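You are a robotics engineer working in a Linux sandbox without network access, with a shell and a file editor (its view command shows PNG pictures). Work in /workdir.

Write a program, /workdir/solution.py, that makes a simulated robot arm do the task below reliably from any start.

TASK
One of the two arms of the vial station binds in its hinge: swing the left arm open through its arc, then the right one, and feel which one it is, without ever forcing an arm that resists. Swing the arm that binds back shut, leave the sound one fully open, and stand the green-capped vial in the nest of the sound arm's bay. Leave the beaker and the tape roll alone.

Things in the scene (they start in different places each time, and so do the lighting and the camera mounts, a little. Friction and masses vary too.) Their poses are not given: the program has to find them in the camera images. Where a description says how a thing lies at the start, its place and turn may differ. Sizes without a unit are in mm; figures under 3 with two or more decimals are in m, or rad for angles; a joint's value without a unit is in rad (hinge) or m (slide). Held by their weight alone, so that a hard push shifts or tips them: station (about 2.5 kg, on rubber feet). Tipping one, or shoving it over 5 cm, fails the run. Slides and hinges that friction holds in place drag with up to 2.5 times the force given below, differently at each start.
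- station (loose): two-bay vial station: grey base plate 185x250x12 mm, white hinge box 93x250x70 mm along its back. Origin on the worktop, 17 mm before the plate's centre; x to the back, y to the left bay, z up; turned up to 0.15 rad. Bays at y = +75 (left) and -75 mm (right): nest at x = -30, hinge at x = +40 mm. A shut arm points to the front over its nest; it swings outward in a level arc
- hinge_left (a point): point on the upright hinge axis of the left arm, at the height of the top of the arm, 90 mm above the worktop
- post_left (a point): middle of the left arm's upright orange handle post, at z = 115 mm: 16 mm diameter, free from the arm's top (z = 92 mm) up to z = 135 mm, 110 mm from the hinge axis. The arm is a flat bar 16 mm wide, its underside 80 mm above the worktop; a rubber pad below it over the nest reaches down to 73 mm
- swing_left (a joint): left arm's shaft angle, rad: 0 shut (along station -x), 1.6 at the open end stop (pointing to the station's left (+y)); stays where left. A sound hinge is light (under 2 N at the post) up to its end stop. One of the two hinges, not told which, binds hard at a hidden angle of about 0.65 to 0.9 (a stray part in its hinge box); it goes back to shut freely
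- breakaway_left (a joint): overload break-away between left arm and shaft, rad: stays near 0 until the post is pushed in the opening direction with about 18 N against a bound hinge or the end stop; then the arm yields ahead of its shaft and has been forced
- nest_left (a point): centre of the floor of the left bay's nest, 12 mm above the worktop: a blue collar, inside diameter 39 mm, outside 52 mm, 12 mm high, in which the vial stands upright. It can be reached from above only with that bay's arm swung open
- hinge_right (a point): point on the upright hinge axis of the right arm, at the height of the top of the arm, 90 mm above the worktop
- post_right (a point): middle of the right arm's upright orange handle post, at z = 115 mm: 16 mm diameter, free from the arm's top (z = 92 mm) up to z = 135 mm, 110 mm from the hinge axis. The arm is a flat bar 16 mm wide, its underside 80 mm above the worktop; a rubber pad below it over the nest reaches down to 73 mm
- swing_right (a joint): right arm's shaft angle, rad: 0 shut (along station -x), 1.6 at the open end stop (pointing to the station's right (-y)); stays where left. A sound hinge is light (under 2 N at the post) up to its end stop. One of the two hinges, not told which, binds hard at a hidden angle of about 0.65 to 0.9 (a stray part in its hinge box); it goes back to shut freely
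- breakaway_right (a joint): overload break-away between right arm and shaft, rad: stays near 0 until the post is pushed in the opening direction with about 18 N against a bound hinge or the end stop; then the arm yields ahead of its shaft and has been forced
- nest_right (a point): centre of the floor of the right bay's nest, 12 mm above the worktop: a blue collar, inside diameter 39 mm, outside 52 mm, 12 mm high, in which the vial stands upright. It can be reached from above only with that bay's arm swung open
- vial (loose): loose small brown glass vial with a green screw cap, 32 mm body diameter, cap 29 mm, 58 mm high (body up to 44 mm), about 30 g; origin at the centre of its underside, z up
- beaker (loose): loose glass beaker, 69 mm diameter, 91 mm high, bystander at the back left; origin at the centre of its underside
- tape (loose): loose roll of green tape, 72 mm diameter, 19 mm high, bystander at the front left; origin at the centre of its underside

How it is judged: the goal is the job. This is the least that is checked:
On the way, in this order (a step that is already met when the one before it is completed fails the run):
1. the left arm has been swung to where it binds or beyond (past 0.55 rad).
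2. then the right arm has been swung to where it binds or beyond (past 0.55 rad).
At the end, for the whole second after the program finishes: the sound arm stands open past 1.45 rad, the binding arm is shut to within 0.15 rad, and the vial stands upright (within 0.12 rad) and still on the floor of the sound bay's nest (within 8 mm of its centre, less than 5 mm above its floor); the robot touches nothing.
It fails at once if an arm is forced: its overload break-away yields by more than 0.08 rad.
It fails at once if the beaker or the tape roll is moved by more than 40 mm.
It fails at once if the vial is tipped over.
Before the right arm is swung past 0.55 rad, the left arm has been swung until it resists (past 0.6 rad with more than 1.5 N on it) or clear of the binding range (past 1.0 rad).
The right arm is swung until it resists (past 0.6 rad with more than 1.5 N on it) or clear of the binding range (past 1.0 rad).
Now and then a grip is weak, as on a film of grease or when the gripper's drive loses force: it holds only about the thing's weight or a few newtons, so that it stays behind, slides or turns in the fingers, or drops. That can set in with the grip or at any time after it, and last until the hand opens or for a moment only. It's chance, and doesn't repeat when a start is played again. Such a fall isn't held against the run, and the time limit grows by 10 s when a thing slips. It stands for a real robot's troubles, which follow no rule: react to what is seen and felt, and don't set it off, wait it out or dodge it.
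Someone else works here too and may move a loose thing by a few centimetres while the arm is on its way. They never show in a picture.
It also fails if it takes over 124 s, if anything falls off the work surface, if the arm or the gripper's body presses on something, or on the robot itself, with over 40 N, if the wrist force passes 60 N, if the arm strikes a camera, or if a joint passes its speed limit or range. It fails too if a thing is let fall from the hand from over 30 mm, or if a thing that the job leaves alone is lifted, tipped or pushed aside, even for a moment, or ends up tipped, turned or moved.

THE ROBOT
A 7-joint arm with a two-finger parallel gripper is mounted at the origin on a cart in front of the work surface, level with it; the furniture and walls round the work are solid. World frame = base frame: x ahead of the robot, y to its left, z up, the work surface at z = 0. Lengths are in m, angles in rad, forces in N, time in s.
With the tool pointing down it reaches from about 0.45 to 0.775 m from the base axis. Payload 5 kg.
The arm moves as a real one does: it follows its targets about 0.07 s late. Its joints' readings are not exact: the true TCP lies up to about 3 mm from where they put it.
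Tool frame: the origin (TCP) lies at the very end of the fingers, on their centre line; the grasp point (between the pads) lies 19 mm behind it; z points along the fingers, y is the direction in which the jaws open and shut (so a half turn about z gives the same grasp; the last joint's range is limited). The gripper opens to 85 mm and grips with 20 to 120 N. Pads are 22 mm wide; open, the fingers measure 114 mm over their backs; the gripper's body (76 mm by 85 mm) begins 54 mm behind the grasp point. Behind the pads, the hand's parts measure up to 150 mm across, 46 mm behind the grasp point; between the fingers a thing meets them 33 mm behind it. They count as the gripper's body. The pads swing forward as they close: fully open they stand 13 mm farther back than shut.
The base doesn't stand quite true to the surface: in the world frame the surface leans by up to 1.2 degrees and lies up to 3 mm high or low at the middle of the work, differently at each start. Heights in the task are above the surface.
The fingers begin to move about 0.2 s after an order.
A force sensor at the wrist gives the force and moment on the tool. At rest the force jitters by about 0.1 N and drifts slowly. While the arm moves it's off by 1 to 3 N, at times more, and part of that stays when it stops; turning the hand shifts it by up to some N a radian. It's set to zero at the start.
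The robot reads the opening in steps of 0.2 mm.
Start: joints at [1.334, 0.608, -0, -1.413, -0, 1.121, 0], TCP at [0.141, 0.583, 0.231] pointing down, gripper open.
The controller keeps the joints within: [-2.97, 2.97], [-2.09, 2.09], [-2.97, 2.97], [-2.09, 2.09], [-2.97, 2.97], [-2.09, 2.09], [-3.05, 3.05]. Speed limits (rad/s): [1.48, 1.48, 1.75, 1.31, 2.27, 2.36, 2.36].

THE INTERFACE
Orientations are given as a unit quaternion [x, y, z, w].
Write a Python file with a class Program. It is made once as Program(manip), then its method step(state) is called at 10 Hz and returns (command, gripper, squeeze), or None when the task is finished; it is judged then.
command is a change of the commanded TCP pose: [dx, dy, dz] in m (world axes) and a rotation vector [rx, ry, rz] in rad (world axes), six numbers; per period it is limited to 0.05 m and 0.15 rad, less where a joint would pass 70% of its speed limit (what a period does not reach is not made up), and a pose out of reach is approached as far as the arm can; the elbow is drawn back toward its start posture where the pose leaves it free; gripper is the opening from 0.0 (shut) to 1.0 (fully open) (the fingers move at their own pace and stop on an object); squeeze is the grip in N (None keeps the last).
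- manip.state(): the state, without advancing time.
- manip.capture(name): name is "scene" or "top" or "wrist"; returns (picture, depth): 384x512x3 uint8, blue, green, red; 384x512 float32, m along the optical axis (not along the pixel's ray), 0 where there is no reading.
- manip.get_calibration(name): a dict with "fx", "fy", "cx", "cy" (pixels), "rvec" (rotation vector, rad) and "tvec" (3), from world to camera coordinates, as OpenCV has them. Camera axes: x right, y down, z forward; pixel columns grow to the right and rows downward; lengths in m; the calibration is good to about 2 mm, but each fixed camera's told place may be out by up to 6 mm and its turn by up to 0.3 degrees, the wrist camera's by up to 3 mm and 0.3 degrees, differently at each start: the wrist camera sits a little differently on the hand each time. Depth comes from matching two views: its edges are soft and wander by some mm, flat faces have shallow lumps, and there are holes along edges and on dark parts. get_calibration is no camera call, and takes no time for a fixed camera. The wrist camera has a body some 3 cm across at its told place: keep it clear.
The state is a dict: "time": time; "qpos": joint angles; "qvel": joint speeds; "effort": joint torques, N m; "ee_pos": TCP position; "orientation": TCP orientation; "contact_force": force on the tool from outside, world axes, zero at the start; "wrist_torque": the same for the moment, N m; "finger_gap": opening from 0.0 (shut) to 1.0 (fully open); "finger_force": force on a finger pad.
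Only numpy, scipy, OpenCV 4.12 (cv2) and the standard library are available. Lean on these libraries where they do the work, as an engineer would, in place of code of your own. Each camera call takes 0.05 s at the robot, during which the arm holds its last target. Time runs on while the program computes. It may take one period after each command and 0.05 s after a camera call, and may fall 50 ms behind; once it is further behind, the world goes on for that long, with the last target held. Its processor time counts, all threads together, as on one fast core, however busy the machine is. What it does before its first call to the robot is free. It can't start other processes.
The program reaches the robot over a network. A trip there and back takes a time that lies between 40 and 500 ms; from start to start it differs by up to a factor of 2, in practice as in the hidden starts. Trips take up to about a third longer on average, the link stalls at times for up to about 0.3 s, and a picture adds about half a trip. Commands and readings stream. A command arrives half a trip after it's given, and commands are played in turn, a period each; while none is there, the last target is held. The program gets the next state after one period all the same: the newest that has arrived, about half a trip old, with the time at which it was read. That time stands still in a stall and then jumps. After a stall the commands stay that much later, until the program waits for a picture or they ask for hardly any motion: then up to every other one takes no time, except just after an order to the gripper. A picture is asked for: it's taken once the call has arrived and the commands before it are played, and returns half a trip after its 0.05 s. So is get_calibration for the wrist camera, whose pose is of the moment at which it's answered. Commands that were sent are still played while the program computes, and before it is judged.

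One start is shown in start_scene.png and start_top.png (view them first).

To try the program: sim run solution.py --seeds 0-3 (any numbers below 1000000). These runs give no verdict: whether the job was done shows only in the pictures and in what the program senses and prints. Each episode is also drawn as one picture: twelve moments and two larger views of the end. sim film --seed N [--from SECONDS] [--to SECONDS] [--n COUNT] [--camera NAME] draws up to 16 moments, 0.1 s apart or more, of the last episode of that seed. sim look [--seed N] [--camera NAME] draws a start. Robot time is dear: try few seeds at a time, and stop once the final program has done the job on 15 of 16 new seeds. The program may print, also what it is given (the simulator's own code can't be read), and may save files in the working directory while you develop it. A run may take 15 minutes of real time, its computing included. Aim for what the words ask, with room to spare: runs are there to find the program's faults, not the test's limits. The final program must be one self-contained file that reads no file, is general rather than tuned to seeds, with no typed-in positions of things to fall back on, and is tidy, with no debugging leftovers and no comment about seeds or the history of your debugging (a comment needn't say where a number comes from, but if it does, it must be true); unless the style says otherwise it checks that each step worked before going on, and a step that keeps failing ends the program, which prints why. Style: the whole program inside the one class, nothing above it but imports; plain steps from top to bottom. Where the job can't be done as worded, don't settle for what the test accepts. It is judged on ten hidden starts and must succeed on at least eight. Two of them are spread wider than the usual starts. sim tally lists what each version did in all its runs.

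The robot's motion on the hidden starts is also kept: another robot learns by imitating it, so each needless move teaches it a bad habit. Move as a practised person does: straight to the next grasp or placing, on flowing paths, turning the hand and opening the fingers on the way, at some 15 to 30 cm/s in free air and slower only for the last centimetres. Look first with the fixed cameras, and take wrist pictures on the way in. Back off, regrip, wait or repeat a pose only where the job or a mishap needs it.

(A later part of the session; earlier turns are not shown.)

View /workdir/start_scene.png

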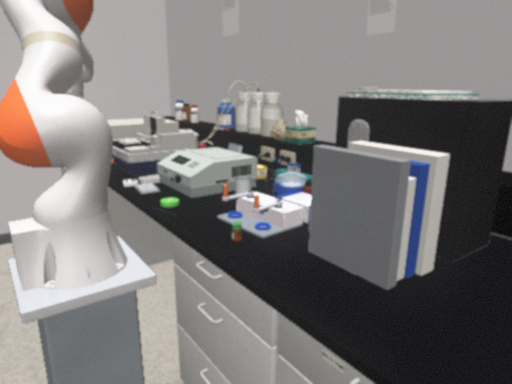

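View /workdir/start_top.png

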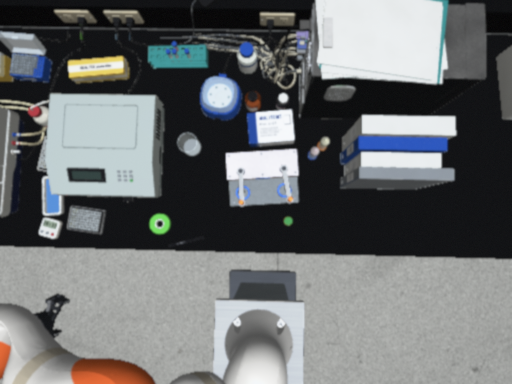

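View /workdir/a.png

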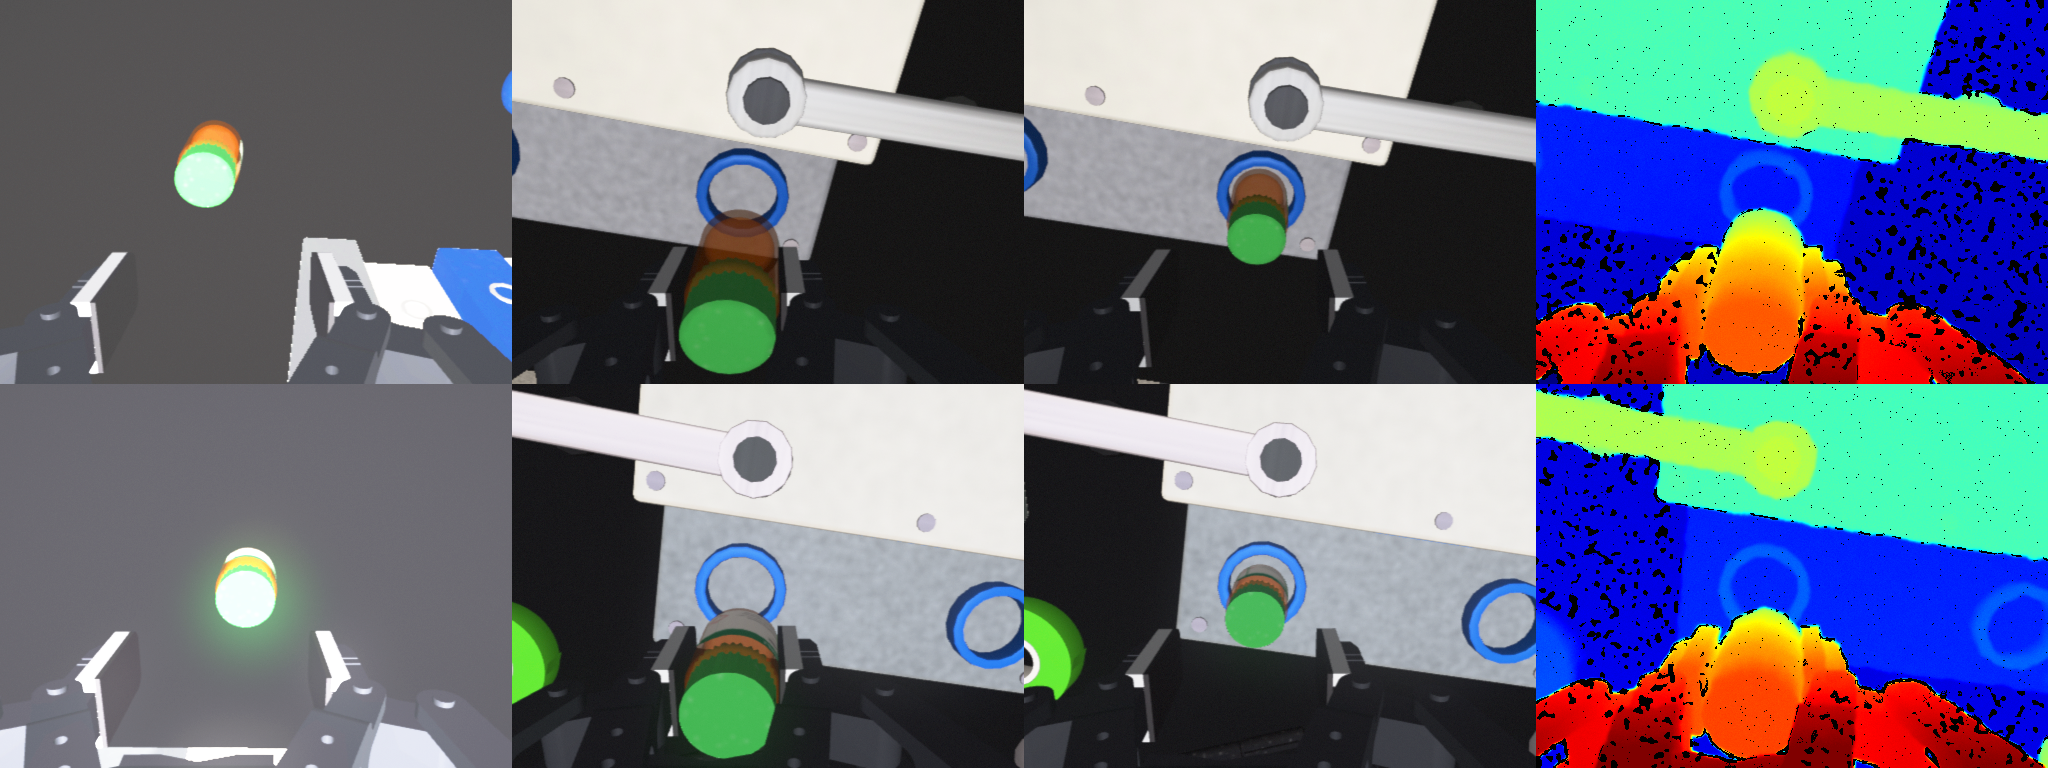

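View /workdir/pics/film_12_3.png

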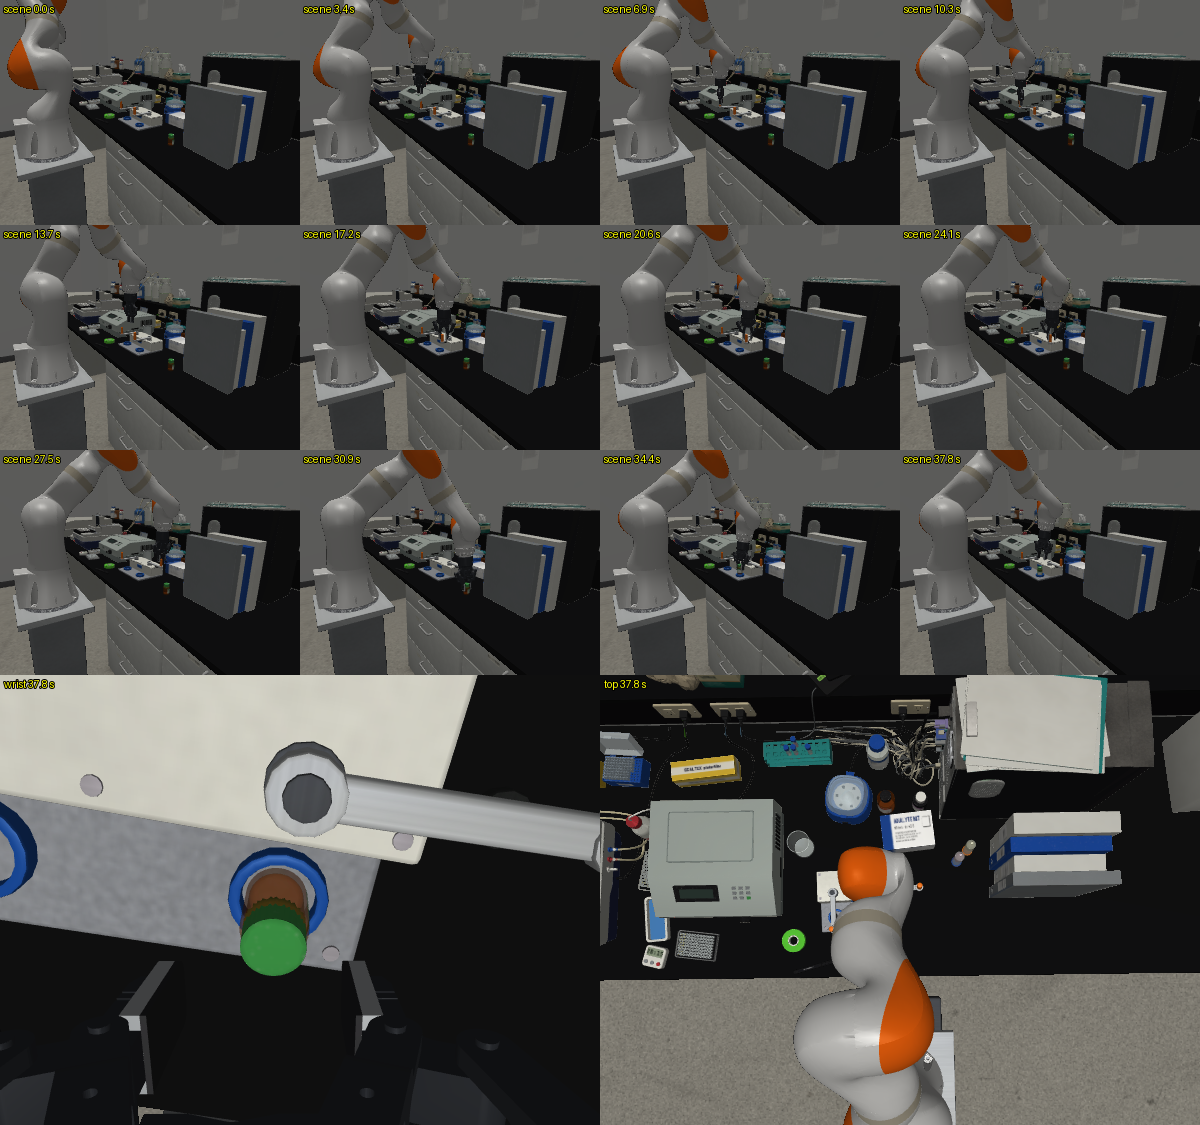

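```bash
cd /workdir; cat > v5.py <<'E'
import pickle,numpy as np,cv2,sys
for f in sys.argv[1:]:
    d=pickle.load(open(f,'rb'));p=d['pics'][-2];P=p['P'];h=p['hsv']
    g=(cv2.inRange(h,(45,40,60),(85,255,255))>0)&(np.linalg.norm(P-p['pose'][:3],axis=2)<.045)
    top=np.percentile(P[g,2],70);m=g&(P[...,2]>top-.003)
    r=p['rays'][m];s=p['c'][:2]+r[:,:2]*((top-p['c'][2])/r[:,2:])
    print(m.sum(),'top',top-p['pose'][2],'xy',s.mean(0)-p['pose'][:2],2*np.sqrt(np.linalg.eigvalsh(np.cov(s.T))),cv2.minEnclosingCircle((s-p['pose'][:2]).astype('f4')*1000))
    q=P[m];q=q[np.linalg.norm(q[:,:2]-s.mean(0),axis=1)<.011];print('cap normal',np.linalg.svd(q-q.mean(0),full_matrices=False)[2][2])
    # side wall
    yaw=p['pose'][3];ex=np.array([np.cos(yaw),np.sin(yaw)]);ey=np.array([-ex[1],ex[0]])
    L=np.dstack([(P[...,:2]-s.mean(0))@ex,(P[...,:2]-s.mean(0))@ey,P[...,2]-top])
    for z in np.arange(-.06,0,.006):
        k=(abs(L[...,1])<.005)&(abs(L[...,0])<.04)&(abs(L[...,2]-z)<.003);print(round(z,3),k.sum(),np.median(L[k,0]).round(4) if k.any() else '',end=' | ')
    print()
    v=h[...,2][g];print(np.percentile(v,[5,15,30,50,90]))
E
python3 v5.py data/r16499589.pkl data/r16513184.pkl
```

```text
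5681 top 0.018536365625635376 xy [ 0.00163996 -0.00034975] [0.01373662 0.01425818] ((1.368328332901001, -0.6314134001731873), 14.791446685791016)
cap normal [0.00345169 0.00566346 0.999978  ]
-0.06 14 0.0104 | -0.054 43 0.0129 | -0.048 190 0.0135 | -0.042 230 0.0132 | -0.036 229 0.0132 | -0.03 270 0.0131 | -0.024 307 0.013 | -0.018 417 0.0128 | -0.012 461 0.0112 | -0.006 462 0.0109 | 
[ 72.  73.  86. 166. 170.]
6452 top 0.018798446430647126 xy [ 0.00024654 -0.00058373] [0.01354077 0.01444129] ((-0.1610363870859146, -1.0397815704345703), 14.883877754211426)
cap normal [0.03953746 0.01849998 0.9990468 ]
-0.06 8 0.0099 | -0.054 26 0.0119 | -0.048 90 0.0132 | -0.042 128 0.0134 | -0.036 163 0.0136 | -0.03 180 0.0136 | -0.024 248 0.0135 | -0.018 374 0.0129 | -0.012 306 0.0117 | -0.006 288 0.0119 | 
[ 79.  84. 182. 184. 185.]
```

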